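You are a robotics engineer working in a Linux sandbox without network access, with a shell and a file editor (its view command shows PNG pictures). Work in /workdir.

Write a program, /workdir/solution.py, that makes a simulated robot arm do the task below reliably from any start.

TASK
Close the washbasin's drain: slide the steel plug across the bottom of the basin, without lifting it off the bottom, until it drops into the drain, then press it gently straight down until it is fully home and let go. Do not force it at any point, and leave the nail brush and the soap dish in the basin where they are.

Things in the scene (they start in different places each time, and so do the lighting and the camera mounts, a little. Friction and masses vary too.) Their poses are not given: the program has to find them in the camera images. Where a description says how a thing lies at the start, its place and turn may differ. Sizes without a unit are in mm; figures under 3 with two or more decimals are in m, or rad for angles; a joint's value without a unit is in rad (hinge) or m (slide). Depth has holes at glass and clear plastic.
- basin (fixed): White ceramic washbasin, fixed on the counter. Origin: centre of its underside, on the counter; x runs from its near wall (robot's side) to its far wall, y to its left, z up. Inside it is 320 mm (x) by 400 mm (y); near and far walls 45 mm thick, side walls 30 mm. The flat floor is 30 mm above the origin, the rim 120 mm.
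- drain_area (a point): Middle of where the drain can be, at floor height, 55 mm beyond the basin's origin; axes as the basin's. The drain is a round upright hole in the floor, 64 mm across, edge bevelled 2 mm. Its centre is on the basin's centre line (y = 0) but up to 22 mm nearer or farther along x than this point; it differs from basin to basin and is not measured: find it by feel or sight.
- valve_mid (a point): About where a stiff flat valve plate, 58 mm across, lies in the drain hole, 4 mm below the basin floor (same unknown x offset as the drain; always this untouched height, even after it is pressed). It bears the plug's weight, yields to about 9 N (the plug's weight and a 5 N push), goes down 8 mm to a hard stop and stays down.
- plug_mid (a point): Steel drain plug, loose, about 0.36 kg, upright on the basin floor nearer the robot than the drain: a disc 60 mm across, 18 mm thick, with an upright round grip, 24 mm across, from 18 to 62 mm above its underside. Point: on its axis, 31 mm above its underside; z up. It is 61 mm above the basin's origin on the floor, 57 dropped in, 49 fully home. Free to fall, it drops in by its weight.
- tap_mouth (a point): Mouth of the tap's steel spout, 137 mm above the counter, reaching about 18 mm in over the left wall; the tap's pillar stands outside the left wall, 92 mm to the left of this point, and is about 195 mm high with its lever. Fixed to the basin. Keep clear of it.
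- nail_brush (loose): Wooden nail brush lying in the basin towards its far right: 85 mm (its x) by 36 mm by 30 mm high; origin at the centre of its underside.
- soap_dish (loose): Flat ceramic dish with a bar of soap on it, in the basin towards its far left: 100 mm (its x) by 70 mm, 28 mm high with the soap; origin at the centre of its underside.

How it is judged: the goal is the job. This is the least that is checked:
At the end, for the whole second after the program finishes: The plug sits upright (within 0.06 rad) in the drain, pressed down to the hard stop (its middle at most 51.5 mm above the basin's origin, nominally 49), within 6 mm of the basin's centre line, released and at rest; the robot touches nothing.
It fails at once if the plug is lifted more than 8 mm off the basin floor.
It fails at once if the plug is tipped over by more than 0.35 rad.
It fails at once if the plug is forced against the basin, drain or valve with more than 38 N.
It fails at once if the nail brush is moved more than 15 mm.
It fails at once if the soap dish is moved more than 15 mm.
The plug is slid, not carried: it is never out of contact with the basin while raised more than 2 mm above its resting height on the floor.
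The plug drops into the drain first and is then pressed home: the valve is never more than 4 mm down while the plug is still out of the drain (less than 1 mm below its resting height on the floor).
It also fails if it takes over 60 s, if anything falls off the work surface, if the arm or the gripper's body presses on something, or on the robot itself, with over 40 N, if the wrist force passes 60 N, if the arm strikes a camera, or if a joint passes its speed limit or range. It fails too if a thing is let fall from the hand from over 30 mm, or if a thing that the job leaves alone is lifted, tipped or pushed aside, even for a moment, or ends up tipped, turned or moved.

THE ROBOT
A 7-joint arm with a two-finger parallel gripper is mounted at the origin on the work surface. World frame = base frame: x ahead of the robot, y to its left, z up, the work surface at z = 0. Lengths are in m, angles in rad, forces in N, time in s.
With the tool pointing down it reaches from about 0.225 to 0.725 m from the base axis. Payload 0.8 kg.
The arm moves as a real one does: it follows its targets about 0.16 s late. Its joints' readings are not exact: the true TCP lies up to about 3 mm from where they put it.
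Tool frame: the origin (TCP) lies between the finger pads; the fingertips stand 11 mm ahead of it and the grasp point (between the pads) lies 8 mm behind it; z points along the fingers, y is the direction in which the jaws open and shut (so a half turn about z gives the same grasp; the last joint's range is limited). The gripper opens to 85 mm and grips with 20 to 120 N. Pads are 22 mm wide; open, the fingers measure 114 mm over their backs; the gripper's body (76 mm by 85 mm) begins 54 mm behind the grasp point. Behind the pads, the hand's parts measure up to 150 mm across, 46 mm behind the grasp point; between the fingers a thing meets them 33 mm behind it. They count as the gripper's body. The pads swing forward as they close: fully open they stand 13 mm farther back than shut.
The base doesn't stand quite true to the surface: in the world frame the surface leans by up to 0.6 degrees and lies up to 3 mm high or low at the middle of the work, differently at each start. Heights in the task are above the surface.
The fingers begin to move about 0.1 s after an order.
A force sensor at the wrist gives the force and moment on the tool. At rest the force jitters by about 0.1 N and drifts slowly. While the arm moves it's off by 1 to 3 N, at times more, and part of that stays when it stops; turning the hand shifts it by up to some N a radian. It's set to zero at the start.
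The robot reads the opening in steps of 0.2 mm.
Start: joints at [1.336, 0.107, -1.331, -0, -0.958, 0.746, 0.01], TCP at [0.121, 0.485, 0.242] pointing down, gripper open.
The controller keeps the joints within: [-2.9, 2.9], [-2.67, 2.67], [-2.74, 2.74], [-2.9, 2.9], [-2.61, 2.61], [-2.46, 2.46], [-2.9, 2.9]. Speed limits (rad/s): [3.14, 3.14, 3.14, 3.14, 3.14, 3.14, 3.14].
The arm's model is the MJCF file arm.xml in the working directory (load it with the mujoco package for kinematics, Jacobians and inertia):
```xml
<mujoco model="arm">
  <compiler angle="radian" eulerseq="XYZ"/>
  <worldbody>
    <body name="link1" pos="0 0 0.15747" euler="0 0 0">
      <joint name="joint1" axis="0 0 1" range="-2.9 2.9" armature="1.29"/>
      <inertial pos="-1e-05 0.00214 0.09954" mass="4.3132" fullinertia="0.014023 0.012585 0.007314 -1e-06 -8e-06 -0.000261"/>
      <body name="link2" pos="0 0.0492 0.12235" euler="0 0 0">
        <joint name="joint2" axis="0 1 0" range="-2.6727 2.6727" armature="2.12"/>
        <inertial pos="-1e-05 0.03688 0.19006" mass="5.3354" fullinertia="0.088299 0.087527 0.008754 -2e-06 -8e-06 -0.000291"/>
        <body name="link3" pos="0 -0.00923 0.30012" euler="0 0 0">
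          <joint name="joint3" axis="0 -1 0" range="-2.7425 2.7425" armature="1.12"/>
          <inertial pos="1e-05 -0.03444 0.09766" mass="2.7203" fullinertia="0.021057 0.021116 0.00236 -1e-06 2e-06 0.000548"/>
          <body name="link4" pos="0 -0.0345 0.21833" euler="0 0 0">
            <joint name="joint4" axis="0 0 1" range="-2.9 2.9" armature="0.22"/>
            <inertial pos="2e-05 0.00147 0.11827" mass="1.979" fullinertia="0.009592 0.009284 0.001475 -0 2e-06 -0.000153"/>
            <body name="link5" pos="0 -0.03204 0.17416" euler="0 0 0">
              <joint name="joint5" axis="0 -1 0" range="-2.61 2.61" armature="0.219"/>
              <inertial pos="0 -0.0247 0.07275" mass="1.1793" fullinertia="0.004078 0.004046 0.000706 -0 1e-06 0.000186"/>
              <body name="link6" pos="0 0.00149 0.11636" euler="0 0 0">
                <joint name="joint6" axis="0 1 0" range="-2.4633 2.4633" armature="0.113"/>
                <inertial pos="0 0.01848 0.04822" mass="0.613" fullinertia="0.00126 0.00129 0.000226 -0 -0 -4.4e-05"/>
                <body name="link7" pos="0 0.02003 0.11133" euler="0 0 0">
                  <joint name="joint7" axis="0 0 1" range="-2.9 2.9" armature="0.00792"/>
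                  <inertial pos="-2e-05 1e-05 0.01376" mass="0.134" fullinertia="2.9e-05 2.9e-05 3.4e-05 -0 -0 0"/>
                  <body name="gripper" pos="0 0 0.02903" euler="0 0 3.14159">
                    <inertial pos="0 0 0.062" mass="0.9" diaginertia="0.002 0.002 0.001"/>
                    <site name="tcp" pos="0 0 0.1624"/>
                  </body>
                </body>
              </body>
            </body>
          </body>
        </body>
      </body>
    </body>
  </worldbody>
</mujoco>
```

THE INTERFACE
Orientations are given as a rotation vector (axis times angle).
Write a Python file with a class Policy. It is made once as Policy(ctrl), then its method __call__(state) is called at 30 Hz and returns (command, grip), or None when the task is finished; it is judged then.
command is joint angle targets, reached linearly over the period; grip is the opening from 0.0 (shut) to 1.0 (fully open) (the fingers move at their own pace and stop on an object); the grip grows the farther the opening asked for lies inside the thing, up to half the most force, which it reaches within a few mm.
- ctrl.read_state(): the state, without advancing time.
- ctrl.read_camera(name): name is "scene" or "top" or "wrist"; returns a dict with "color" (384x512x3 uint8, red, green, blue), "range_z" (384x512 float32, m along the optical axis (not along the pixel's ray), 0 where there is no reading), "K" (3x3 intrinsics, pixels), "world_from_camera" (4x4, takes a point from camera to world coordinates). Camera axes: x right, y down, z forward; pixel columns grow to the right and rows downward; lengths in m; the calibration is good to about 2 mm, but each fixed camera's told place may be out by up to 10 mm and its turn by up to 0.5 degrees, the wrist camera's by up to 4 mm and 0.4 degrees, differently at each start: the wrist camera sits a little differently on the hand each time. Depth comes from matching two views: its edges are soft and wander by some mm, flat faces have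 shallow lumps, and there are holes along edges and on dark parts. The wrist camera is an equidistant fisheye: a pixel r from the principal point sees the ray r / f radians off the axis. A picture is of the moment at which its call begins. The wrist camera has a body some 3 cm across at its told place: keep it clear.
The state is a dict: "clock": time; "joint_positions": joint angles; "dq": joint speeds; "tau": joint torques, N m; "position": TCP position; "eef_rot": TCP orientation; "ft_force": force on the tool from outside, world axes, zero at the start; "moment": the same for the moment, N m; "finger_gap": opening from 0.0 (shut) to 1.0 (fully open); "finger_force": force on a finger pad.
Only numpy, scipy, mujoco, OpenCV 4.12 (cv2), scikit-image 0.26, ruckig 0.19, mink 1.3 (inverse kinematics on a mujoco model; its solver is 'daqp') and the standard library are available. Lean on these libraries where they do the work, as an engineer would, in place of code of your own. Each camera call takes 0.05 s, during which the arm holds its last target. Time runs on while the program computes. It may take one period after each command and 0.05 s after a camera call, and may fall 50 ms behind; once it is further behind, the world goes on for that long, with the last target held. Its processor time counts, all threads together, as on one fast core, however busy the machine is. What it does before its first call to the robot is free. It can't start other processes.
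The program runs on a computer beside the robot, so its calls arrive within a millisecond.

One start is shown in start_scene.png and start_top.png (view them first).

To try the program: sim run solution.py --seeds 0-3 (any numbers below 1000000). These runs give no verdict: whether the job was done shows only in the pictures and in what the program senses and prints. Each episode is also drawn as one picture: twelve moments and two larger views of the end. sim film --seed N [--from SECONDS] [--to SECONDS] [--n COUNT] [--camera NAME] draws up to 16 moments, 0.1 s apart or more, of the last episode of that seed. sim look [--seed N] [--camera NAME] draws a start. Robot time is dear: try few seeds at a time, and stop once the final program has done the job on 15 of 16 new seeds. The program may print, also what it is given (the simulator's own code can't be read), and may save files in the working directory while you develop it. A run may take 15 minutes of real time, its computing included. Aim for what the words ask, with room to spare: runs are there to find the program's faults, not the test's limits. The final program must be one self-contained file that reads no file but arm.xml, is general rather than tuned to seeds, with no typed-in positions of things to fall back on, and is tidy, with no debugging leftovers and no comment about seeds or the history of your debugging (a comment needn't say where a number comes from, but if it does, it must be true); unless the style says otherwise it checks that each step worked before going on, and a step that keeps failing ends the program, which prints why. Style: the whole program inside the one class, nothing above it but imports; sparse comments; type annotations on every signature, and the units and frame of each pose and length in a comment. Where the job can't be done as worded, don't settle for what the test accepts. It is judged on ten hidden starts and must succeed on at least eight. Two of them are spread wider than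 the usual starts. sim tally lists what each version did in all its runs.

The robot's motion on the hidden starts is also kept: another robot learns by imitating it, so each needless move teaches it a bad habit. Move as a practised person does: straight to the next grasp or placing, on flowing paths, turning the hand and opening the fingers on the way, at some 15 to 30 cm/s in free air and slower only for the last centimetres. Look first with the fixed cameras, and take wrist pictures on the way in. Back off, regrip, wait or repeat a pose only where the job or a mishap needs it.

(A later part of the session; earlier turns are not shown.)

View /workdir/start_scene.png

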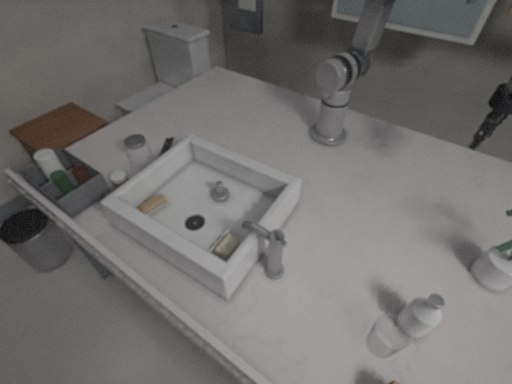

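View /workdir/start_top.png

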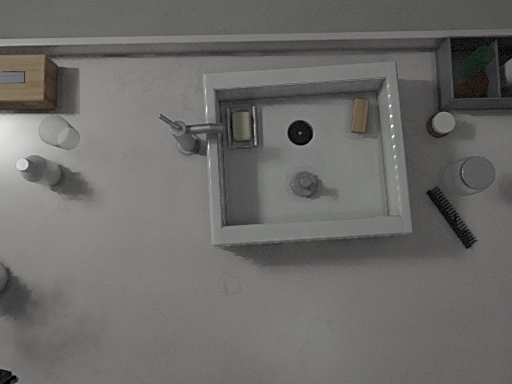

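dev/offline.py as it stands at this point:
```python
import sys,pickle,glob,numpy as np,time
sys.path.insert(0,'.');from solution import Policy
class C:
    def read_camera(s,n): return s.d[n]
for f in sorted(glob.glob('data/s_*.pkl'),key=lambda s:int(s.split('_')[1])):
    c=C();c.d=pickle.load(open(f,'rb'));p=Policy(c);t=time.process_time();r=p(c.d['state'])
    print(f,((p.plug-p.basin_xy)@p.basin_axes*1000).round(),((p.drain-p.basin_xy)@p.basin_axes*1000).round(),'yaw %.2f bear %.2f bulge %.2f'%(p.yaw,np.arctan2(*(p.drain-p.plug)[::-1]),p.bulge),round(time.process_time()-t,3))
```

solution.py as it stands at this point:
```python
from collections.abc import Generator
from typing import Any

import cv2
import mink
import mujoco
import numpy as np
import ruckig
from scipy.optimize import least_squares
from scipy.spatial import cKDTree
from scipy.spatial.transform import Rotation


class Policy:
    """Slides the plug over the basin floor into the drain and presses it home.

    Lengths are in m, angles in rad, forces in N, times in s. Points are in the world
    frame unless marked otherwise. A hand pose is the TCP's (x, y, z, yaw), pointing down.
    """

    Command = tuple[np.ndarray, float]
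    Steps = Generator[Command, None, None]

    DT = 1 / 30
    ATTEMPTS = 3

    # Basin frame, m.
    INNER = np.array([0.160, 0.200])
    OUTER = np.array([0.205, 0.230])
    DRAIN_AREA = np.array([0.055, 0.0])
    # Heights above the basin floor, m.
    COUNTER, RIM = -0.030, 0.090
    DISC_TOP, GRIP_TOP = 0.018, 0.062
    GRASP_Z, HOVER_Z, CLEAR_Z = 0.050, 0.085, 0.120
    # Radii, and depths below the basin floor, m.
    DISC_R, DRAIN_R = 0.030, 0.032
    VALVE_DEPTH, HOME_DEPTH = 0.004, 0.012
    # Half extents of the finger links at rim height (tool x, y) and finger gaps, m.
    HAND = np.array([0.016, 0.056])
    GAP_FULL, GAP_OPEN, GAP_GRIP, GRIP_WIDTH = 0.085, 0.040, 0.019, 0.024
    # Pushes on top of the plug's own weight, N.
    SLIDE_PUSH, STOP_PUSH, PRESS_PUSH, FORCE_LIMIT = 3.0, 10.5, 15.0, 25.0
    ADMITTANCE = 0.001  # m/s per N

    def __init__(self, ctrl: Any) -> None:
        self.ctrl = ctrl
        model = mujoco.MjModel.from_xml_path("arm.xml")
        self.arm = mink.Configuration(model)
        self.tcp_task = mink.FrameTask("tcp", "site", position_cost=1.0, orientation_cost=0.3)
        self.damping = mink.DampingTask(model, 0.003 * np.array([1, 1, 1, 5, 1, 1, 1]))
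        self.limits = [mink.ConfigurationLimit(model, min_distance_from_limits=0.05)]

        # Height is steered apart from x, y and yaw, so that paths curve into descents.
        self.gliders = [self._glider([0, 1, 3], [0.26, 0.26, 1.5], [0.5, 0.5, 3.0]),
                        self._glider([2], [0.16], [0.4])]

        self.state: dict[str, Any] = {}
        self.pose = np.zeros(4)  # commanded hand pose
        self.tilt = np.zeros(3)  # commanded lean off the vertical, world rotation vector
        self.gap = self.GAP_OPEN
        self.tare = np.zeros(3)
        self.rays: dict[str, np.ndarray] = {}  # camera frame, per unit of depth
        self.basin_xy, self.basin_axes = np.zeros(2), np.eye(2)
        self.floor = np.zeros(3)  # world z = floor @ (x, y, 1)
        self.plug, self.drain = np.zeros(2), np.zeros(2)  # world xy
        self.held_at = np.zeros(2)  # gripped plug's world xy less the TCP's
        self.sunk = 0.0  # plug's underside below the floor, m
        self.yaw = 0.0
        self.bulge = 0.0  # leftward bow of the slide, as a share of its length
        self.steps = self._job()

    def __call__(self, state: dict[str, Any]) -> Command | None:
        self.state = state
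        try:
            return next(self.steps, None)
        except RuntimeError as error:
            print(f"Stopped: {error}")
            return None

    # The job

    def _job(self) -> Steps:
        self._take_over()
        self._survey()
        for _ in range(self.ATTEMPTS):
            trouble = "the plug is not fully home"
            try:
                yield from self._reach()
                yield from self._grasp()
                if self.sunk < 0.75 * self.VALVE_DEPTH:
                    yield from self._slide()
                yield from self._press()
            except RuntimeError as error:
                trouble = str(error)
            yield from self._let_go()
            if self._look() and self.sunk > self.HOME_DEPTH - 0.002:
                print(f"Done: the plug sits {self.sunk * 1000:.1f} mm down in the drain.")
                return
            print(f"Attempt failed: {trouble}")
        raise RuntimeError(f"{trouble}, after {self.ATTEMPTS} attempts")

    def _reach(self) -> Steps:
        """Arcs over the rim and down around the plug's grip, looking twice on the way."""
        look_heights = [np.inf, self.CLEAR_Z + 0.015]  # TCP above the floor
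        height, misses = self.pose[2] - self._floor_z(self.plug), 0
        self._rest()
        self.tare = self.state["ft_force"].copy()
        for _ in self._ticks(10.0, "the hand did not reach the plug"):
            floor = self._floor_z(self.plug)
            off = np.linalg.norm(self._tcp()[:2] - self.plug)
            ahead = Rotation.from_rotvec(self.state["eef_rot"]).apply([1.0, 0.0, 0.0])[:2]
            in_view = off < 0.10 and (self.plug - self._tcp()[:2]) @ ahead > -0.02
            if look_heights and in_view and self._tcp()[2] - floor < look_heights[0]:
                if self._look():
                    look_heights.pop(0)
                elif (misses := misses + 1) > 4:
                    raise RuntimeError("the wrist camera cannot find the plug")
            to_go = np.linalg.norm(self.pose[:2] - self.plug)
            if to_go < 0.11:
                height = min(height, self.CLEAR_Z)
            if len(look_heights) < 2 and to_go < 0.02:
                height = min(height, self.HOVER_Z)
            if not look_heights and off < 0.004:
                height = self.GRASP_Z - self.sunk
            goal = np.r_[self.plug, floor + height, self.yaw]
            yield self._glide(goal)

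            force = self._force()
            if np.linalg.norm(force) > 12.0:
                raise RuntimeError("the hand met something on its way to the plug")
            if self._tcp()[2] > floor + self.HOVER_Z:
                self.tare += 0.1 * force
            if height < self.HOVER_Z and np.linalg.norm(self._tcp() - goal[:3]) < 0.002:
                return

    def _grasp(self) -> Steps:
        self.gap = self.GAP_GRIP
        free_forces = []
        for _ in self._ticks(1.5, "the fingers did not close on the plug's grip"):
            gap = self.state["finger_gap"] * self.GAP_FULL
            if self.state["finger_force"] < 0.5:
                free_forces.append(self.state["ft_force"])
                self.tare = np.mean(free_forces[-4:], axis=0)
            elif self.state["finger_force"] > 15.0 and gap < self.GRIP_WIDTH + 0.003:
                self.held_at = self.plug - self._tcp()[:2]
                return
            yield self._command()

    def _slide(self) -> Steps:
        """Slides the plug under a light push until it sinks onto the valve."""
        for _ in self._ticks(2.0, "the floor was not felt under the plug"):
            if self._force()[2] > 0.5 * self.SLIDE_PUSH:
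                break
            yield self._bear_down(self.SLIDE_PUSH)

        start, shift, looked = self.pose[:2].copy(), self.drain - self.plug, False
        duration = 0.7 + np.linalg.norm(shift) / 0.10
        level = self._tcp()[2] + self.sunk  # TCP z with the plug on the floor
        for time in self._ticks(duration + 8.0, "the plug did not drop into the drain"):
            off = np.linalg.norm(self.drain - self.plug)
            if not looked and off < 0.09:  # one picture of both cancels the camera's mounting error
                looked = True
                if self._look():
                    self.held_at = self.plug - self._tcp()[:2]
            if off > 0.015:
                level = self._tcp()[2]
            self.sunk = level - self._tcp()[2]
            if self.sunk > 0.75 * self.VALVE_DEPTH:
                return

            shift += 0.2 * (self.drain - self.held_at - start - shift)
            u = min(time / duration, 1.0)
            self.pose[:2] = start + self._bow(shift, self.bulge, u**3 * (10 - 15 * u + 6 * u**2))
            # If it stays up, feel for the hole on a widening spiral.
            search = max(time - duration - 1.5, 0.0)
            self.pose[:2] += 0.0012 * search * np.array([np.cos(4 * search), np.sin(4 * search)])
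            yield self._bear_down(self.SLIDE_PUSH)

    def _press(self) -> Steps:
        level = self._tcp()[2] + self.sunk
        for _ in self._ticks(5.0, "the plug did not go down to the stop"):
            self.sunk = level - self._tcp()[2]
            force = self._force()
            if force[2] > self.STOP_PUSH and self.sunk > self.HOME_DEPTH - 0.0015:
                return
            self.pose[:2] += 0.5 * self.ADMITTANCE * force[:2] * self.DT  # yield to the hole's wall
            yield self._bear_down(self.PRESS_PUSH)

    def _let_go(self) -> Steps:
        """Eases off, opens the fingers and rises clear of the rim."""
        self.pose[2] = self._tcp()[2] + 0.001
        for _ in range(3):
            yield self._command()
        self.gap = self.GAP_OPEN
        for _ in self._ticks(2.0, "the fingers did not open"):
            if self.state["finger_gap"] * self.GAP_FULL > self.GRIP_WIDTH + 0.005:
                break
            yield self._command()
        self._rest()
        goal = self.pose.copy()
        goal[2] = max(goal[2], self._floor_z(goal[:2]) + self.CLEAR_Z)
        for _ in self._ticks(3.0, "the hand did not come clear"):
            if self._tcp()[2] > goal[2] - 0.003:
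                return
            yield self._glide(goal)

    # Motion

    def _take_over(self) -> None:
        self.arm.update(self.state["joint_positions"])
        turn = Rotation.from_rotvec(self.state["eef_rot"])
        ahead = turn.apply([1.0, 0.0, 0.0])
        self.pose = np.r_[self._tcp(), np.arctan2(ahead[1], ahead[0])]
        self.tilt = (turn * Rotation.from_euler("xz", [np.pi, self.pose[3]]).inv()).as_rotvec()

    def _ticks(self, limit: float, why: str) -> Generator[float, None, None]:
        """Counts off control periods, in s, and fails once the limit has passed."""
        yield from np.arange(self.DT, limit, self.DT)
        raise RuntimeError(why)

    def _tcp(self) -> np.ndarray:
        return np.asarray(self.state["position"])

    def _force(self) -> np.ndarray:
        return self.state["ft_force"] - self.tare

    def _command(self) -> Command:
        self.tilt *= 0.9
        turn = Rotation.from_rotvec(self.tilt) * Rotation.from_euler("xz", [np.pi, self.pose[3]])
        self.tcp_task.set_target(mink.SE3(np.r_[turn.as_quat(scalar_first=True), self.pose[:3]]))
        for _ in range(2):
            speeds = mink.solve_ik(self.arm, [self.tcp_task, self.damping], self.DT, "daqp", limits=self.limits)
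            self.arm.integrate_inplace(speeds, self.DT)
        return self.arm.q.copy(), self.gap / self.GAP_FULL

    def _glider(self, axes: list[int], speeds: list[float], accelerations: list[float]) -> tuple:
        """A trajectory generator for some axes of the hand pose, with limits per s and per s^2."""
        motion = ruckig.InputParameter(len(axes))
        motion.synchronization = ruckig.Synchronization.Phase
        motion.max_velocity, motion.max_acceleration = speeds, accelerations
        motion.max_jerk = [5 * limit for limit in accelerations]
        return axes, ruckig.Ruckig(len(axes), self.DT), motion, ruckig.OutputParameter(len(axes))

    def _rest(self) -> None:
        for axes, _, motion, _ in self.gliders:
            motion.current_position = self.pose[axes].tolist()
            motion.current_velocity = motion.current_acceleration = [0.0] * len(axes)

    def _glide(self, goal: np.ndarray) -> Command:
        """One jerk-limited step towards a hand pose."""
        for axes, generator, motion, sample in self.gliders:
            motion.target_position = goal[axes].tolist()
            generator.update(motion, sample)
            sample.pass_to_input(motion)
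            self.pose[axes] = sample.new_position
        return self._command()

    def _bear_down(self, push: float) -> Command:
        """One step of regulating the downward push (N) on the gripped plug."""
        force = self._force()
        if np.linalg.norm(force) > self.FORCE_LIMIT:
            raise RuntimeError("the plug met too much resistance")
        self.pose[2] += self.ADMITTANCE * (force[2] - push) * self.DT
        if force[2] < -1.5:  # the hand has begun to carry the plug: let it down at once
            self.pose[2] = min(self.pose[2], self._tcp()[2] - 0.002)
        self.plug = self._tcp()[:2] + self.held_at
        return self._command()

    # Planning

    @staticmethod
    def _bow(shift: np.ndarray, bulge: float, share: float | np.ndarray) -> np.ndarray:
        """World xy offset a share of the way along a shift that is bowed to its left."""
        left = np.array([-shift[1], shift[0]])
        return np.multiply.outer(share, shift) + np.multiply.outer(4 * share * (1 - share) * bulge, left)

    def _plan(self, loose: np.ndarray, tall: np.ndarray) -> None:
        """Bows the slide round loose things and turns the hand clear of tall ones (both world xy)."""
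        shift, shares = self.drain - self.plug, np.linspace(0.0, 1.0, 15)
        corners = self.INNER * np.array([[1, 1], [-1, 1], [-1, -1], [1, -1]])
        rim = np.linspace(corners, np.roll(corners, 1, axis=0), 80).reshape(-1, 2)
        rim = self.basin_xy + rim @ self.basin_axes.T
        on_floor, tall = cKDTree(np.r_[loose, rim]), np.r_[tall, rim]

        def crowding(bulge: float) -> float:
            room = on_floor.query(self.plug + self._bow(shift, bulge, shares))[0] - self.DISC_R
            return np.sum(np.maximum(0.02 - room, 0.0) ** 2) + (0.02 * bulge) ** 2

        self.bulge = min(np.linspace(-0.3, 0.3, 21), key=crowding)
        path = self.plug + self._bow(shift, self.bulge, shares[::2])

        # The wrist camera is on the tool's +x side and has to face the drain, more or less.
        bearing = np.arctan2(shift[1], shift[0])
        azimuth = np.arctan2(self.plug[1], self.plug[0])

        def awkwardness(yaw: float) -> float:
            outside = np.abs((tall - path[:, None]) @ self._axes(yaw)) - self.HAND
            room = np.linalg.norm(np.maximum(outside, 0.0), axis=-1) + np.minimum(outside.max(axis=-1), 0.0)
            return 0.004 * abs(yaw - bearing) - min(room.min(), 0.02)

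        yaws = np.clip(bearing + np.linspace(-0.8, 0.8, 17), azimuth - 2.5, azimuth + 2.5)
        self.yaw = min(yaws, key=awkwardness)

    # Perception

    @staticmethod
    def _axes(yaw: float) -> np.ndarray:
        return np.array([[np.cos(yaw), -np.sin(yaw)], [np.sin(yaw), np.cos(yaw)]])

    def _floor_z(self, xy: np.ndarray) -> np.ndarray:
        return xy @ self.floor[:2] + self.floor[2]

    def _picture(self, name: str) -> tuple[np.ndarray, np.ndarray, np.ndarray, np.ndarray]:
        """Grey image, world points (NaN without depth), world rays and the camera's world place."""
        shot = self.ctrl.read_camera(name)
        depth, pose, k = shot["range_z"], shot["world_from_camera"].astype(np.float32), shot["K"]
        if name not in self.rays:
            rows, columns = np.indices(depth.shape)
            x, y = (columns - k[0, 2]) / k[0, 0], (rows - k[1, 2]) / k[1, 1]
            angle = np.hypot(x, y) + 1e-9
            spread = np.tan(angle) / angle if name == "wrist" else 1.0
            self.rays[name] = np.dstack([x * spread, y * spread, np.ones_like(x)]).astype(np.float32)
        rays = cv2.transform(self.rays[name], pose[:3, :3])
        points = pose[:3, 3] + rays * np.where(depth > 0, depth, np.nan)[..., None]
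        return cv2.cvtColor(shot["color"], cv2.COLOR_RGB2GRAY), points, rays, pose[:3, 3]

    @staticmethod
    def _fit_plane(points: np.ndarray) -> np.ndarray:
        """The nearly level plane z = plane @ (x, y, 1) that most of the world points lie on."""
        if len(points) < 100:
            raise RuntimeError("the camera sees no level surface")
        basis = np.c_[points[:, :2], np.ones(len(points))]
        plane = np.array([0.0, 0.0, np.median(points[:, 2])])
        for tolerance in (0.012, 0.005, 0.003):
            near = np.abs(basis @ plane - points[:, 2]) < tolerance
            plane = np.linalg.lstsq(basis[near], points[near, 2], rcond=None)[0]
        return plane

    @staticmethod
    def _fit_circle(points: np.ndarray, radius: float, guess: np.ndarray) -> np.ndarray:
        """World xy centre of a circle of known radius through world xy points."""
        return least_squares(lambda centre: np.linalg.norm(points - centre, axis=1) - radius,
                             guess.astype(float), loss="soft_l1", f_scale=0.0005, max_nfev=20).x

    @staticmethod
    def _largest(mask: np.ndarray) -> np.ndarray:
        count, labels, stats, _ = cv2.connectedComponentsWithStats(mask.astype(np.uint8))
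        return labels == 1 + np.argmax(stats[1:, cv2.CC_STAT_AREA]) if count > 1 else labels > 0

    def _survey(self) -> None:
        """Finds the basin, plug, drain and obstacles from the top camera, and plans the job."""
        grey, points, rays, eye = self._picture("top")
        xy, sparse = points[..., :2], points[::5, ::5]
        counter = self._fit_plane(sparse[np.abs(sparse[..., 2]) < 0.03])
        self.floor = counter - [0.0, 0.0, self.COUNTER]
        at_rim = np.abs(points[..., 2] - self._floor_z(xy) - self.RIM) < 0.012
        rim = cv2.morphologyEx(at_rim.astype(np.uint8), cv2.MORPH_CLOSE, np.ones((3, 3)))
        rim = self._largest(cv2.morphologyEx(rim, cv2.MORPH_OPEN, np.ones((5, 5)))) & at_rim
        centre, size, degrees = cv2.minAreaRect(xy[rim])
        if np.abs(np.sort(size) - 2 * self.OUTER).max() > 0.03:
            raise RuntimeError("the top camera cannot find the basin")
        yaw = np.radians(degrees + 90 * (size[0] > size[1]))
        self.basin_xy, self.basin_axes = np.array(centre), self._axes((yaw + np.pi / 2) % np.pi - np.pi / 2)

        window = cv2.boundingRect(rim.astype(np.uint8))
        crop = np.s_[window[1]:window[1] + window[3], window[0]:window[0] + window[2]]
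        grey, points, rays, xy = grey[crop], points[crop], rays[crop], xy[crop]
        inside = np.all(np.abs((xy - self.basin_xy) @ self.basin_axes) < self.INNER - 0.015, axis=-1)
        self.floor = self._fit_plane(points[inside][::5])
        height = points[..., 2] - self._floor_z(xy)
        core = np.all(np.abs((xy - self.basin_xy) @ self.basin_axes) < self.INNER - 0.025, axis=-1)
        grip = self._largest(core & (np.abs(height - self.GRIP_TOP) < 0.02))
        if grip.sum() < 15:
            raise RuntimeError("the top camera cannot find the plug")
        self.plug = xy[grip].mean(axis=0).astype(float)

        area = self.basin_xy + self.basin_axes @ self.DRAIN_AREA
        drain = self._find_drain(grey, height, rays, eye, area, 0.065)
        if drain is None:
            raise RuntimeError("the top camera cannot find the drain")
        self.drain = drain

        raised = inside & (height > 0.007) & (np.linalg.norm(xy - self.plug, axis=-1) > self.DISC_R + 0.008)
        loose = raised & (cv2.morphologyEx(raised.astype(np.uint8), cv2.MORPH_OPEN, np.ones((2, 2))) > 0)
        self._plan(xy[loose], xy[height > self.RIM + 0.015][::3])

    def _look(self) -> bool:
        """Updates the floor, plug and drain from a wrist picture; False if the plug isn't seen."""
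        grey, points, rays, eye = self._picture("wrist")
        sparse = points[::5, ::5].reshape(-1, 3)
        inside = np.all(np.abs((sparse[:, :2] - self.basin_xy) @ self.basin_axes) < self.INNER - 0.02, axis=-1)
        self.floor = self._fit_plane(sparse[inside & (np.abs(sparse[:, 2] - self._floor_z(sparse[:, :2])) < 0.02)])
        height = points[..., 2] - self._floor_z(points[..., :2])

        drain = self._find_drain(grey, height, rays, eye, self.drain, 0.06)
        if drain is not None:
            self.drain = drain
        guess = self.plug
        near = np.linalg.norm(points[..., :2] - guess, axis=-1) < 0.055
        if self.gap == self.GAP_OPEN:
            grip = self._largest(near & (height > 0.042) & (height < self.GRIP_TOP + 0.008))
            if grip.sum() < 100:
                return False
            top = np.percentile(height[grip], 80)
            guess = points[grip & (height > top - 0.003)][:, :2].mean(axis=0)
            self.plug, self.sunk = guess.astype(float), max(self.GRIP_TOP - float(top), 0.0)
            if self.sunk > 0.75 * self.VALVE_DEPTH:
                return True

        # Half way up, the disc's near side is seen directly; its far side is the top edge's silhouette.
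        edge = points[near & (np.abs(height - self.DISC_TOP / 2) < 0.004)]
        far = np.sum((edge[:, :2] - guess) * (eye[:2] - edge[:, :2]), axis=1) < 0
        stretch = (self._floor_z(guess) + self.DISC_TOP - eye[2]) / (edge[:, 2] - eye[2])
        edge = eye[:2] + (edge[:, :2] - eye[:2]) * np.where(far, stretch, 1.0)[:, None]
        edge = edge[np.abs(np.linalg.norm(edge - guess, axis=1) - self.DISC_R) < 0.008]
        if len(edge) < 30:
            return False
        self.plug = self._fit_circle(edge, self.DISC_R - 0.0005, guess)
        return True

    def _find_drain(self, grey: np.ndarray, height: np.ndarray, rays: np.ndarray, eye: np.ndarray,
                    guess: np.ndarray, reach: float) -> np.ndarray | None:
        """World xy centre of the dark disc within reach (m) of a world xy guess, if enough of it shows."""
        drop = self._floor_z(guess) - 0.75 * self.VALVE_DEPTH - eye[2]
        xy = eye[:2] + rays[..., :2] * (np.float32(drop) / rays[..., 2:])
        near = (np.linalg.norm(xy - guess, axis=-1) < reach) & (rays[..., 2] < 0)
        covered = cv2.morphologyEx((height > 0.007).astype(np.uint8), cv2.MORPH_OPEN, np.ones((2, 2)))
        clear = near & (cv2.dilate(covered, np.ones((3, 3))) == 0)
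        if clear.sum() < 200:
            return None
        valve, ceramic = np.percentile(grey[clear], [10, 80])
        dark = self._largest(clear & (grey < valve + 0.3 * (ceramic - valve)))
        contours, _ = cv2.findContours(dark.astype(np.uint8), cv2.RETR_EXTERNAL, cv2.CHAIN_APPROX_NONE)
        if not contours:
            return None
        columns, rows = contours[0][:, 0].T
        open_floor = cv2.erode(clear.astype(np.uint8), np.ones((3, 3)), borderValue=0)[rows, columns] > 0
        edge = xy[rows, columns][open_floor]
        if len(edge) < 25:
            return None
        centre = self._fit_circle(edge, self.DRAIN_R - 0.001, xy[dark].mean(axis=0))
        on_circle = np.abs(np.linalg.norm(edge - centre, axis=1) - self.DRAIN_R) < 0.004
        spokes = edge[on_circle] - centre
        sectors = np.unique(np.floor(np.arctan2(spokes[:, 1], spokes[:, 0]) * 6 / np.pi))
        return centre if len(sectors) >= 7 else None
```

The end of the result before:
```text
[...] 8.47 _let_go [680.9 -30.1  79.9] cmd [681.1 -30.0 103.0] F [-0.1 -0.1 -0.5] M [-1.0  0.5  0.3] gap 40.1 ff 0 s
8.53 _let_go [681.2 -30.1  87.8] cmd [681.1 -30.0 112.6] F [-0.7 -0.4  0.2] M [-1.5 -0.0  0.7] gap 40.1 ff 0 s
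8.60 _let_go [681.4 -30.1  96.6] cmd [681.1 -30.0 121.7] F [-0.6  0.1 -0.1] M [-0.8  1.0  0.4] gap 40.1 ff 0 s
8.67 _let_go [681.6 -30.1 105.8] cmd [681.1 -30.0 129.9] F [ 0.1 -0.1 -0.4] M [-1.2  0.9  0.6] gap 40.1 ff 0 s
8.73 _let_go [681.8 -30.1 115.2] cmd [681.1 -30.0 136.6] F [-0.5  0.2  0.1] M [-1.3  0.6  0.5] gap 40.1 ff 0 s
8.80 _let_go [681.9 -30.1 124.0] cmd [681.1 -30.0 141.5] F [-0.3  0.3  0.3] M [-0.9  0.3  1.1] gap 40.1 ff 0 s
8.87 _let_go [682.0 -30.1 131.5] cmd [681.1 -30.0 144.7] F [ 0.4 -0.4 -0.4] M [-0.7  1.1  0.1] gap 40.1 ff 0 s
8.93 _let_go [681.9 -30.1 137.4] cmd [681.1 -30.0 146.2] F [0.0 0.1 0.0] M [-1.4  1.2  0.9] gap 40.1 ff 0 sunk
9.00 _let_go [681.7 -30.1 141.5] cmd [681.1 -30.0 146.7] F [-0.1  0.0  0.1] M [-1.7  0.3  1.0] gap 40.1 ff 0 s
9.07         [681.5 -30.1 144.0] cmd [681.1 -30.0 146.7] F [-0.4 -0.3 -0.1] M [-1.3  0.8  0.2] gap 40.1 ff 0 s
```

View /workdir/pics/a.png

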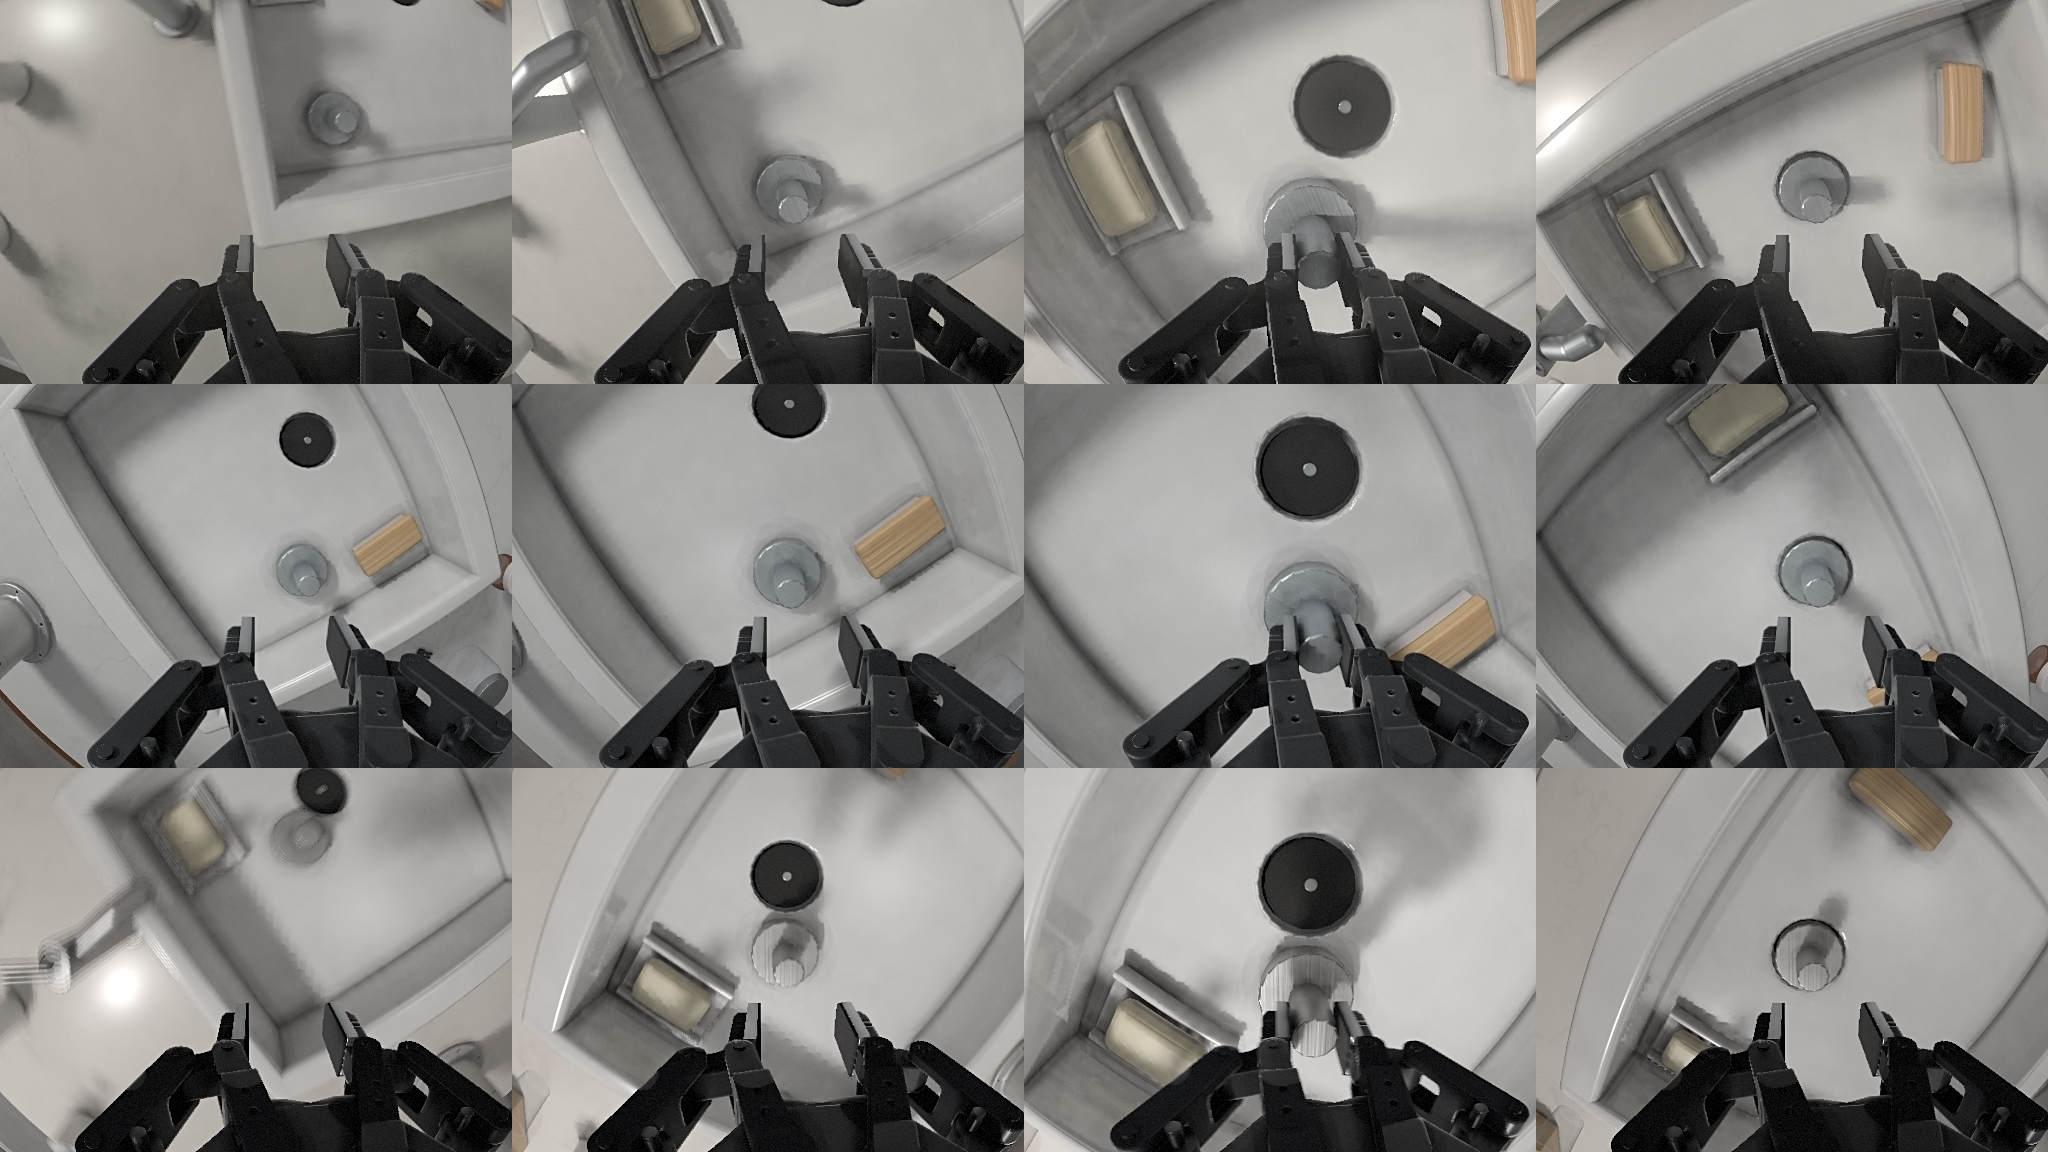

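```bash
cd /workdir; python - <<'E'
s=open('solution.py').read()
def rep(a,b):
    global s
    assert s.count(a)==1,a
    s=s.replace(a,b)
rep("    OUTER = np.array([0.205, 0.230])\n","")
rep("    # Basin frame, m.\n","    # Half extents of the basin's inside, and the middle of where the drain can be: basin xy, m.\n")
rep(s[s.index("    def _survey("):s.index("    def _find_drain(")],'''    def _in_basin(self, xy: np.ndarray, margin: float) -> np.ndarray:
        """Which world xy points lie at least a margin (m) inside the walls."""
        return np.all(np.abs((xy - self.basin_xy) @ self.basin_axes) < self.INNER - margin, axis=-1)

    def _survey(self) -> None:
        """Finds the basin, plug, drain and obstacles from the top camera, and plans the job."""
        grey, points, rays, eye = self._picture("top")
        sparse = points[::5, ::5]
        self.floor = self._fit_plane(sparse[np.abs(sparse[..., 2]) < 0.03]) - [0.0, 0.0, self.COUNTER]
        crop = self._find_basin(points)
        grey, points, rays, xy = grey[crop], points[crop], rays[crop], points[crop][..., :2]
        inside = self._in_basin(xy, 0.015)
        self.floor = self._fit_plane(points[inside][::5])
        height = points[..., 2] - self._floor_z(xy)

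        grip = self._largest(self._in_basin(xy, 0.025) & (np.abs(height - self.GRIP_TOP) < 0.02))
        if grip.sum() < 15:
            raise RuntimeError("the top camera cannot find the plug")
        self.plug = xy[grip].mean(axis=0).astype(float)
        area = self.basin_xy + self.basin_axes @ self.DRAIN_AREA
        drain = self._find_drain(grey, height, rays, eye, area, 0.065)
        self.drain = area if drain is None else drain

        raised = inside & (height > 0.007) & (np.linalg.norm(xy - self.plug, axis=-1) > self.DISC_R + 0.008)
        loose = raised & (cv2.morphologyEx(raised.astype(np.uint8), cv2.MORPH_OPEN, np.ones((2, 2))) > 0)
        self._plan(xy[loose], xy[height > self.RIM + 0.015][::3])

    def _find_basin(self, points: np.ndarray) -> tuple[slice, slice]:
        """Places the basin by the inner edge of its rim; returns the image window around it."""
        over_rim = points[..., 2] - self._floor_z(points[..., :2]) - self.RIM
        high = cv2.morphologyEx((over_rim > -0.012).astype(np.uint8), cv2.MORPH_CLOSE, np.ones((5, 5)))
        for contour in cv2.findContours(high, cv2.RETR_LIST, cv2.CHAIN_APPROX_NONE)[0]:
            columns, rows = contour[:, 0].T
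            edge = points[rows, columns][np.abs(over_rim[rows, columns]) < 0.012]
            if len(edge) < 100:
                continue
            centre, size, degrees = cv2.minAreaRect(edge[:, :2].copy())
            if np.abs(np.sort(size) - 2 * self.INNER).max() < 0.04:
                yaw = np.radians(degrees + 90 * (size[0] > size[1]))
                self.basin_xy, self.basin_axes = np.array(centre), self._axes((yaw + np.pi / 2) % np.pi - np.pi / 2)
                return np.s_[max(rows.min() - 25, 0):rows.max() + 25, max(columns.min() - 25, 0):columns.max() + 25]
        raise RuntimeError("the top camera cannot find the basin")

    def _look(self) -> bool:
        """Updates the floor, plug and drain from a wrist picture; False if the plug isn't seen."""
        grey, points, rays, eye = self._picture("wrist")
        sparse = points[::5, ::5].reshape(-1, 3)
        low = np.abs(sparse[:, 2] - self._floor_z(sparse[:, :2])) < 0.025
        self.floor = self._fit_plane(sparse[low & self._in_basin(sparse[:, :2], 0.02)])
        height = points[..., 2] - self._floor_z(points[..., :2])

        plug = self._find_plug(points, height, eye)
        if plug is None:
            return False
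        if not self.seen_close:  # the top camera's error is common to all it saw
            self.seen_close = True
            self.basin_xy, self.drain = self.basin_xy + plug - self.plug, self.drain + plug - self.plug
        self.plug = plug
        drain = self._find_drain(grey, height, rays, eye, self.drain, 0.06)
        if drain is not None:
            self.drain = drain
        return True

    def _find_plug(self, points: np.ndarray, height: np.ndarray, eye: np.ndarray) -> np.ndarray | None:
        """World xy of the plug's axis; with the hand open, also measures how far it has sunk."""
        centre = self.plug
        near = np.linalg.norm(points[..., :2] - centre, axis=-1) < 0.055
        if self.gap == self.GAP_OPEN:
            grip = self._largest(near & (height > 0.042) & (height < self.GRIP_TOP + 0.008))
            if grip.sum() < 100:
                return None
            top = float(np.percentile(height[grip], 80))
            centre = points[grip & (height > top - 0.003)][:, :2].mean(axis=0).astype(float)
            self.sunk = max(self.GRIP_TOP - top, 0.0)
            if self.sunk > self.DROPPED:
                return centre

        # Half way up, the disc's near side is seen directly; its far side is the top edge's silhouette.
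        edge = points[near & (np.abs(height - self.DISC_TOP / 2) < 0.004)]
        far = np.sum((edge[:, :2] - centre) * (eye[:2] - edge[:, :2]), axis=1) < 0
        stretch = (self._floor_z(centre) + self.DISC_TOP - eye[2]) / (edge[:, 2] - eye[2])
        edge = eye[:2] + (edge[:, :2] - eye[:2]) * np.where(far, stretch, 1.0)[:, None]
        edge = edge[np.abs(np.linalg.norm(edge - centre, axis=1) - self.DISC_R) < 0.008]
        return self._fit_circle(edge, self.DISC_R - 0.0005, centre) if len(edge) > 30 else centre

''')
s=s.replace("0.75 * self.VALVE_DEPTH","self.DROPPED")
rep("drop = self._floor_z(guess) - self.DROPPED - eye[2]","drop = self._floor_z(guess) - self.VALVE_DEPTH - eye[2]")
rep("VALVE_DEPTH, HOME_DEPTH = 0.004, 0.012","DROPPED, VALVE_DEPTH, HOME_DEPTH = 0.003, 0.004, 0.012")
rep("        self.yaw = 0.0\n","        self.seen_close = False\n        self.yaw = 0.0  # the hand's, for the whole job\n")
rep('''            if self.state["finger_force"] < 0.5:
''','''            if gap > self.GAP_OPEN - 0.003:
''')
rep('''        return least_squares(lambda centre: np.linalg.norm(points - centre, axis=1) - radius,
                             guess.astype(float), loss="soft_l1", f_scale=0.0005, max_nfev=20).x
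''','''
        def misfit(centre: np.ndarray) -> np.ndarray:
            return np.linalg.norm(points - centre, axis=1) - radius

        return least_squares(misfit, guess.astype(float), loss="soft_l1", f_scale=0.0005, max_nfev=20).x
''')
open('solution.py','w').write(s)
E
OMP_NUM_THREADS=1 OPENBLAS_NUM_THREADS=1 python dev/offline.py
cat > dev/synth.py <<'E'
import sys,numpy as np
sys.path.insert(0,'.');from solution import Policy
p=Policy(None);p.basin_xy=np.array([.5,0]);p.plug=np.array([.5-.005,-.14]);p.drain=np.array([.577,0])
g=np.mgrid[.535:.62:.003,-.145:-.105:.003].reshape(2,-1).T
p._plan(g,np.zeros((0,2)))
for b in (0,p.bulge):
    path=p.plug+p._bow(p.drain-p.plug,b,np.linspace(0,1,50));print(b,np.linalg.norm(path[:,None]-g,axis=-1).min()-.03)
E
python dev/synth.py
```

```text
data/s_0_929.pkl [-76.  81.] [49.  1.] yaw -0.34 bear -0.34 bulge 0.00 0.037
data/s_1_927.pkl [-70. -16.] [69.  2.] yaw -0.12 bear -0.12 bulge 0.00 0.035
data/s_2_932.pkl [-88.  -6.] [39. -0.] yaw 0.09 bear 0.09 bulge 0.00 0.035
data/s_3_928.pkl [-57. -57.] [60.  1.] yaw 0.25 bear 0.25 bulge 0.00 0.03
data/s_4_1466.pkl [ 71. -46.] [51.  1.] yaw 1.85 bear 1.85 bulge 0.00 0.032
data/s_5_1459.pkl [-73. 129.] [60.  0.] yaw -0.98 bear -0.98 bulge 0.00 0.034
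data/s_6_1465.pkl [-61. -91.] [76. -1.] yaw 0.52 bear 0.52 bulge 0.00 0.033
data/s_7_1462.pkl [-66. -82.] [37.  1.] yaw 0.57 bear 0.57 bulge 0.00 0.033
data/s_8_4034.pkl [  -6. -124.] [75. -1.] yaw 0.91 bear 0.91 bulge 0.00 0.035
data/s_9_4033.pkl [ -73. -133.] [52. -1.] yaw 0.93 bear 0.83 bulge 0.00 0.032
data/s_10_4032.pkl [ -97. -126.] [42.  1.] yaw 0.30 bear 0.50 bulge 0.00 0.036
data/s_11_4031.pkl [-99. 121.] [66. -1.] yaw -0.31 bear -0.51 bulge 0.00 0.034
data/s_12_4565.pkl [-31.  97.] [59. -1.] yaw -0.95 bear -0.95 bulge 0.00 0.033
data/s_13_4569.pkl [ -2. -81.] [69.  0.] yaw 0.90 bear 0.90 bulge 0.00 0.032
data/s_14_4571.pkl [ 10. -58.] [39. -0.] yaw 1.00 bear 1.00 bulge 0.00 0.032
data/s_15_4563.pkl [27. 56.] [63.  0.] yaw -1.08 bear -1.08 bulge 0.00 0.033
0 -0.012668001631945643
0.3 0.01001249804748515
```

```bash
cd /workdir; python dev/mk.py '
    def _find_drain(s,*a):
        r=super()._find_drain(*a)
        return None if r is None else r+[0.005,-0.005]
'; cp dev/logged.py dev/fault_a.py; python dev/mk.py '
    n=0;m=0
    def _slide(s):
        s.n+=1
        for i,c in enumerate(super()._slide()):
            if s.n==1 and i==40: raise RuntimeError("injected")
            yield c
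    def _press(s):
        s.m+=1
        if s.m>1: yield from super()._press()
'; cp dev/logged.py dev/fault_b.py; sim run dev/fault_a.py --seeds 11; sim run dev/fault_b.py --seeds 20
```

```text
seed 11: ran (17.08 s)
  peaks (forces smoothed over 0.04 s; joint_speed as a share of its limit): {'wrist_N': 12.17, 'joint_speed': 0.29}
  printed:
    tag 416_-139 plug(b) [ -97. -126.] drain(b) [48. -3.] yaw 0.37 bulge 0.00 cpu 37
     look t2.65 True tcp [376.5 -56.4 243.3] plug [ 421.6 -143.8] drain [594.  -63.4] floor 23.6 sunk 0.0 cpu 32
     look t3.50 True tcp [ 421.6 -143.4  155.1] plug [ 422.  -142.4] drain [594.  -63.4] floor 23.2 sunk 0.0 cpu 33
     look t6.12 True tcp [517.6 -98.2  74.2] plug [517.7 -99.5] drain [593.7 -57.1] floor 23.3 sunk 0.0 cpu 27
     look t15.73 True tcp [587.  -54.5 140.3] plug [588.3 -54.4] drain [590. -66.] floor 23.2 sunk 11.7 cpu 28
    Done: the plug sits 11.7 mm down in the drain.
      _reach   t 0.0-4.3 Fz -1.1..1.2 Fxy 1.5 sunk 0.0
      _grasp   t 4.3-4.5 Fz 0.0..3.2 Fxy 0.8 sunk 0.0
      _slide   t 4.6-12.8 Fz -4.0..9.7 Fxy 4.0 sunk 2.9
      _press   t 12.8-14.3 Fz -4.0..10.2 Fxy 7.9 sunk 12.0
      _let_go  t 14.4-15.7 Fz -0.9..11.5 Fxy 5.6 sunk 12.0
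seed 11 drawn, picture: /workdir/pics/film_24_11.png
1 run
seed 20: ran (17.55 s)
  peaks (forces smoothed over 0.04 s; joint_speed as a share of its limit): {'wrist_N': 10.99, 'joint_speed': 0.28}
  printed:
    tag 503_-238 plug(b) [ -73. -133.] drain(b) [52. -1.] yaw 0.93 bulge 0.00 cpu 32
     look t3.22 True tcp [ 480.4 -197.5  235.8] plug [ 501.3 -235. ] drain [626.1 -99. ] floor 30.1 sunk 0.0 cpu 30
     look t3.83 True tcp [ 500.9 -235.6  160.4] plug [ 502.1 -234.5] drain [626.1 -99. ] floor 30.2 sunk 0.0 cpu 28
     look t7.55 True tcp [ 573.6 -157.1  147.1] plug [ 571.5 -156.9] drain [626.1 -97.9] floor 30.0 sunk 0.0 cpu 24
    Attempt failed: injected
     look t7.55 True tcp [ 573.6 -157.1  147.1] plug [ 571.5 -156.9] drain [626.  -97.9] floor 30.0 sunk 0.0 cpu 31
     look t7.68 True tcp [ 573.  -156.9  148.6] plug [ 571.5 -156.9] drain [626. -98.] floor 30.0 sunk 0.0 cpu 26
     look t9.03 True tcp [ 571.8 -156.9   81. ] plug [ 572.  -157.1] drain [626.1 -97.8] floor 30.1 sunk 0.0 cpu 26
     look t12.05 True tcp [626.2 -97.7 147.4] plug [625.5 -96.3] drain [627.  -97.3] floor 29.9 sunk 3.7 cpu 22
    Attempt failed: the plug is not fully home
     look t12.05 True tcp [626.2 -97.7 147.4] plug [625.4 -96.2] drain [626.8 -96.8] floor 29.9 sunk 3.8 cpu 29
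     look t12.18 True tcp [625.7 -97.6 148.5] plug [625.4 -96.2] drain [626.8 -97.1] floor 29.9 sunk 3.8 cpu 24
     look t16.20 True tcp [625.  -96.2 147.2] plug [625.6 -96.4] drain [ 625.8 -102.9] floor 29.9 sunk 11.6 cpu 25
    Done: the plug sits 11.6 mm down in the drain.
      _reach   t 0.0-13.3 Fz -1.5..1.3 Fxy 1.6 sunk 3.8
      _grasp   t 4.7-13.5 Fz -0.1..0.4 Fxy 0.4 sunk 3.8
      _slide   t 4.9-10.7 Fz -3.1..9.0 Fxy 2.9 sunk 2.7
      _let_go  t 6.2-16.2 Fz -2.8..11.1 Fxy 2.4 sunk 11.6
      _press   t 13.5-14.8 Fz -0.5..9.9 Fxy 2.1 sunk 11.6
seed 20 drawn, picture: /workdir/pics/film_25_20.png
1 run
```

```bash
cd /workdir; python - <<'E'
s=open('solution.py').read()
a='''        if drain is not None:
            self.drain = drain
        return True
'''
assert a in s
s=s.replace(a,'''        if drain is not None and np.linalg.norm(self.drain - plug) > 1.5 * self.DISC_R:
            self.drain = drain
        return True
''')
open('solution.py','w').write(s)
E
mkdir -p data/old; mv data/r_* data/old; python dev/mk.py; sim run dev/logged.py --seeds 100-105 | grep -v "look t[0-3]\." 
cat > dev/stats.py <<'E'
import pickle,glob,numpy as np
for f in sorted(glob.glob('data/r_*'))+['data/old/r_416_-139.pkl']:
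    log,_=pickle.load(open(f,'rb'));L=[l for l in log if l['ph']=='_slide']
    P=np.array([l['position'] for l in L]);F=np.array([l['F'][2] for l in L]);d=np.linalg.norm(P[:,:2]-P[-1,:2],axis=1);k=d>.015
    co=np.polyfit(d[k],P[k,2],1);r=P[:,2]-np.polyval(co,d)
    A=np.array([l['position'] for l in log]);t=np.array([l['clock'] for l in log]);v=np.linalg.norm(np.diff(A,axis=0),axis=1)/np.maximum(np.diff(t),1e-3)
    e=[l for l in log if l['ph']=='_press'][-1]
    print(f,'max rise %.2f mm, minF outside hole %.1f, vmax %.2f'%(r.max()*1000,F[d>.008].min(),v.max()),'q',np.abs([l['joint_positions'] for l in log]).max(0).round(2))
E
python dev/stats.py
```

```text
seed 100: ran (10.18 s)
  peaks (forces smoothed over 0.04 s; joint_speed as a share of its limit): {'wrist_N': 12.01, 'joint_speed': 0.27}
  printed:
    tag 545_49 plug(b) [-38.  73.] drain(b) [77. -2.] yaw -0.80 bulge 0.00 cpu 51
     look t5.05 True tcp [582.9  24.9  77.2] plug [582.4  25.5] drain [640.4 -36.6] floor 26.4 sunk 0.0 cpu 24
     look t8.83 True tcp [639.1 -37.1 143.3] plug [641. -37.] drain [640.4 -36.6] floor 26.0 sunk 11.7 cpu 24
    Done: the plug sits 11.7 mm down in the drain.
      _reach   t 0.0-3.7 Fz -2.0..1.3 Fxy 2.3 sunk 0.0
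      _grasp   t 3.8-4.0 Fz 0.0..0.3 Fxy 0.2 sunk 0.0
      _slide   t 4.0-6.1 Fz -3.2..8.9 Fxy 3.4 sunk 2.6
      _press   t 6.1-7.4 Fz -3.3..10.0 Fxy 4.9 sunk 12.1
      _let_go  t 7.5-8.8 Fz -0.9..11.2 Fxy 4.9 sunk 12.1
seed 101: ran (10.28 s)
  peaks (forces smoothed over 0.04 s; joint_speed as a share of its limit): {'wrist_N': 11.79, 'joint_speed': 0.27}
  printed:
    tag 439_42 plug(b) [-45. 129.] drain(b) [47.  1.] yaw -0.91 bulge 0.00 cpu 50
     look t5.15 True tcp [481.9 -15.   76.7] plug [481.5 -14.8] drain [532.  -80.1] floor 25.8 sunk 0.0 cpu 23
     look t8.93 True tcp [531.3 -80.3 143.4] plug [532.4 -81. ] drain [532.  -80.1] floor 26.5 sunk 11.7 cpu 25
    Done: the plug sits 11.7 mm down in the drain.
      _reach   t 0.0-3.6 Fz -1.2..2.3 Fxy 1.7 sunk 0.0
      _grasp   t 3.6-3.9 Fz 0.0..0.3 Fxy 0.2 sunk 0.0
      _slide   t 3.9-6.3 Fz -3.7..9.9 Fxy 3.5 sunk 2.9
      _press   t 6.4-7.5 Fz -3.4..10.2 Fxy 3.5 sunk 11.9
      _let_go  t 7.6-8.9 Fz -1.2..11.4 Fxy 4.0 sunk 11.9
seed 102: ran (10.28 s)
  peaks (forces smoothed over 0.04 s; joint_speed as a share of its limit): {'wrist_N': 11.77, 'joint_speed': 0.27}
  printed:
    tag 571_15 plug(b) [-30. 107.] drain(b) [65. -0.] yaw -0.93 bulge 0.00 cpu 49
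     look t5.08 True tcp [597.2 -39.8  72.2] plug [597.5 -38.9] drain [ 646.6 -108.5] floor 21.2 sunk 0.0 cpu 23
     look t8.93 True tcp [ 644.7 -109.2  138. ] plug [ 646.9 -109.8] drain [ 646.6 -108.5] floor 20.7 sunk 11.8 cpu 26
    Done: the plug sits 11.8 mm down in the drain.
      _reach   t 0.0-3.7 Fz -1.6..1.8 Fxy 2.3 sunk 0.0
      _grasp   t 3.7-3.9 Fz -0.1..0.1 Fxy 0.4 sunk 0.0
      _slide   t 4.0-6.2 Fz -3.2..10.2 Fxy 3.1 sunk 2.7
      _press   t 6.3-7.5 Fz -3.5..10.0 Fxy 4.3 sunk 12.1
      _let_go  t 7.6-8.9 Fz -1.1..11.4 Fxy 4.4 sunk 12.1
seed 103: ran (10.38 s)
  peaks (forces smoothed over 0.04 s; joint_speed as a share of its limit): {'wrist_N': 11.9, 'joint_speed': 0.27}
  printed:
    tag 620_-82 plug(b) [-32. -22.] drain(b) [74. -0.] yaw 0.38 bulge 0.00 cpu 52
     look t5.05 True tcp [637.1 -93.9  76. ] plug [637.5 -95.5] drain [716.1 -62.6] floor 24.7 sunk 0.0 cpu 24
     look t9.03 True tcp [714.  -60.6 142.1] plug [716.2 -61.6] drain [716.1 -62.6] floor 25.1 sunk 12.0 cpu 26
    Done: the plug sits 12.0 mm down in the drain.
      _reach   t 0.0-4.0 Fz -1.8..1.9 Fxy 2.0 sunk 0.0
      _grasp   t 4.1-4.3 Fz -0.0..1.4 Fxy 0.8 sunk 0.0
      _slide   t 4.3-6.3 Fz -3.0..9.2 Fxy 3.7 sunk 2.8
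      _press   t 6.3-7.6 Fz -3.0..10.1 Fxy 4.4 sunk 11.8
      _let_go  t 7.7-9.0 Fz -1.0..11.5 Fxy 4.4 sunk 11.9
seed 104: ran (9.32 s)
  peaks (forces smoothed over 0.04 s; joint_speed as a share of its limit): {'wrist_N': 11.83, 'joint_speed': 0.27}
  printed:
    tag 475_82 plug(b) [  6. -54.] drain(b) [49.  2.] yaw 0.74 bulge 0.00 cpu 37
     look t7.97 True tcp [532.  121.9 145.4] plug [532.8 123.1] drain [532.5 122.7] floor 28.2 sunk 11.8 cpu 27
    Done: the plug sits 11.8 mm down in the drain.
      _reach   t 0.0-3.5 Fz -1.1..1.3 Fxy 2.3 sunk 0.0
      _grasp   t 3.5-3.7 Fz -0.0..0.4 Fxy 0.2 sunk 0.0
      _slide   t 3.8-5.3 Fz -3.3..9.4 Fxy 3.9 sunk 2.7
      _press   t 5.3-6.6 Fz -3.3..10.0 Fxy 5.1 sunk 12.0
      _let_go  t 6.6-7.9 Fz -1.3..11.6 Fxy 5.1 sunk 12.0
seed 105: ran (10.28 s)
  peaks (forces smoothed over 0.04 s; joint_speed as a share of its limit): {'wrist_N': 11.98, 'joint_speed': 0.28}
  printed:
    tag 499_173 plug(b) [-62. 138.] drain(b) [52.  1.] yaw -1.08 bulge 0.00 cpu 30
     look t5.18 True tcp [549.3  81.9  82. ] plug [546.1  80.1] drain [599.   20.1] floor 30.5 sunk 0.0 cpu 26
     look t8.93 True tcp [601.   21.6 147.6] plug [600.   19.1] drain [599.   20.1] floor 30.3 sunk 11.8 cpu 26
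    Done: the plug sits 11.8 mm down in the drain.
      _reach   t 0.0-3.5 Fz -2.1..1.6 Fxy 2.5 sunk 0.0
      _grasp   t 3.5-3.7 Fz -0.1..0.5 Fxy 1.4 sunk 0.0
      _slide   t 3.7-6.2 Fz -3.6..8.6 Fxy 2.9 sunk 2.4
      _press   t 6.3-7.5 Fz -4.2..10.3 Fxy 3.8 sunk 12.1
      _let_go  t 7.6-8.9 Fz -1.3..11.5 Fxy 4.3 sunk 12.1
seed 100 drawn, picture: /workdir/pics/film_31_100.png
seed 101 drawn, picture: /workdir/pics/film_31_101.png
seed 102 drawn, picture: /workdir/pics/film_31_102.png
seed 103 drawn, picture: /workdir/pics/film_31_103.png
seed 104 drawn, picture: /workdir/pics/film_31_104.png
seed 105 drawn, picture: /workdir/pics/film_31_105.png
6 run
data/r_439_42.pkl max rise 0.07 mm, minF outside hole -0.9, vmax 0.32 q [1.34 0.33 1.78 0.   1.11 0.75 1.02]
data/r_475_82.pkl max rise 0.05 mm, minF outside hole 0.6, vmax 0.35 q [1.34 0.36 1.63 0.   1.07 0.75 0.57]
data/r_499_173.pkl max rise 0.06 mm, minF outside hole -1.4, vmax 0.30 q [1.34 0.51 1.55 0.   1.01 0.75 1.41]
data/r_545_49.pkl max rise 0.10 mm, minF outside hole -0.9, vmax 0.36 q [1.34 0.64 1.55 0.   1.05 0.81 0.92]
data/r_571_15.pkl max rise 0.13 mm, minF outside hole -2.6, vmax 0.36 q [1.34 0.68 1.57 0.   1.05 0.83 0.95]
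data/r_620_-82.pkl max rise 0.16 mm, minF outside hole -2.4, vmax 0.35 q [1.34 0.9  1.59 0.   1.06 1.01 0.54]
data/old/r_416_-139.pkl max rise 0.04 mm, minF outside hole -0.1, vmax 0.29 q [1.34 0.5  1.79 0.01 1.2  0.75 0.69]
```

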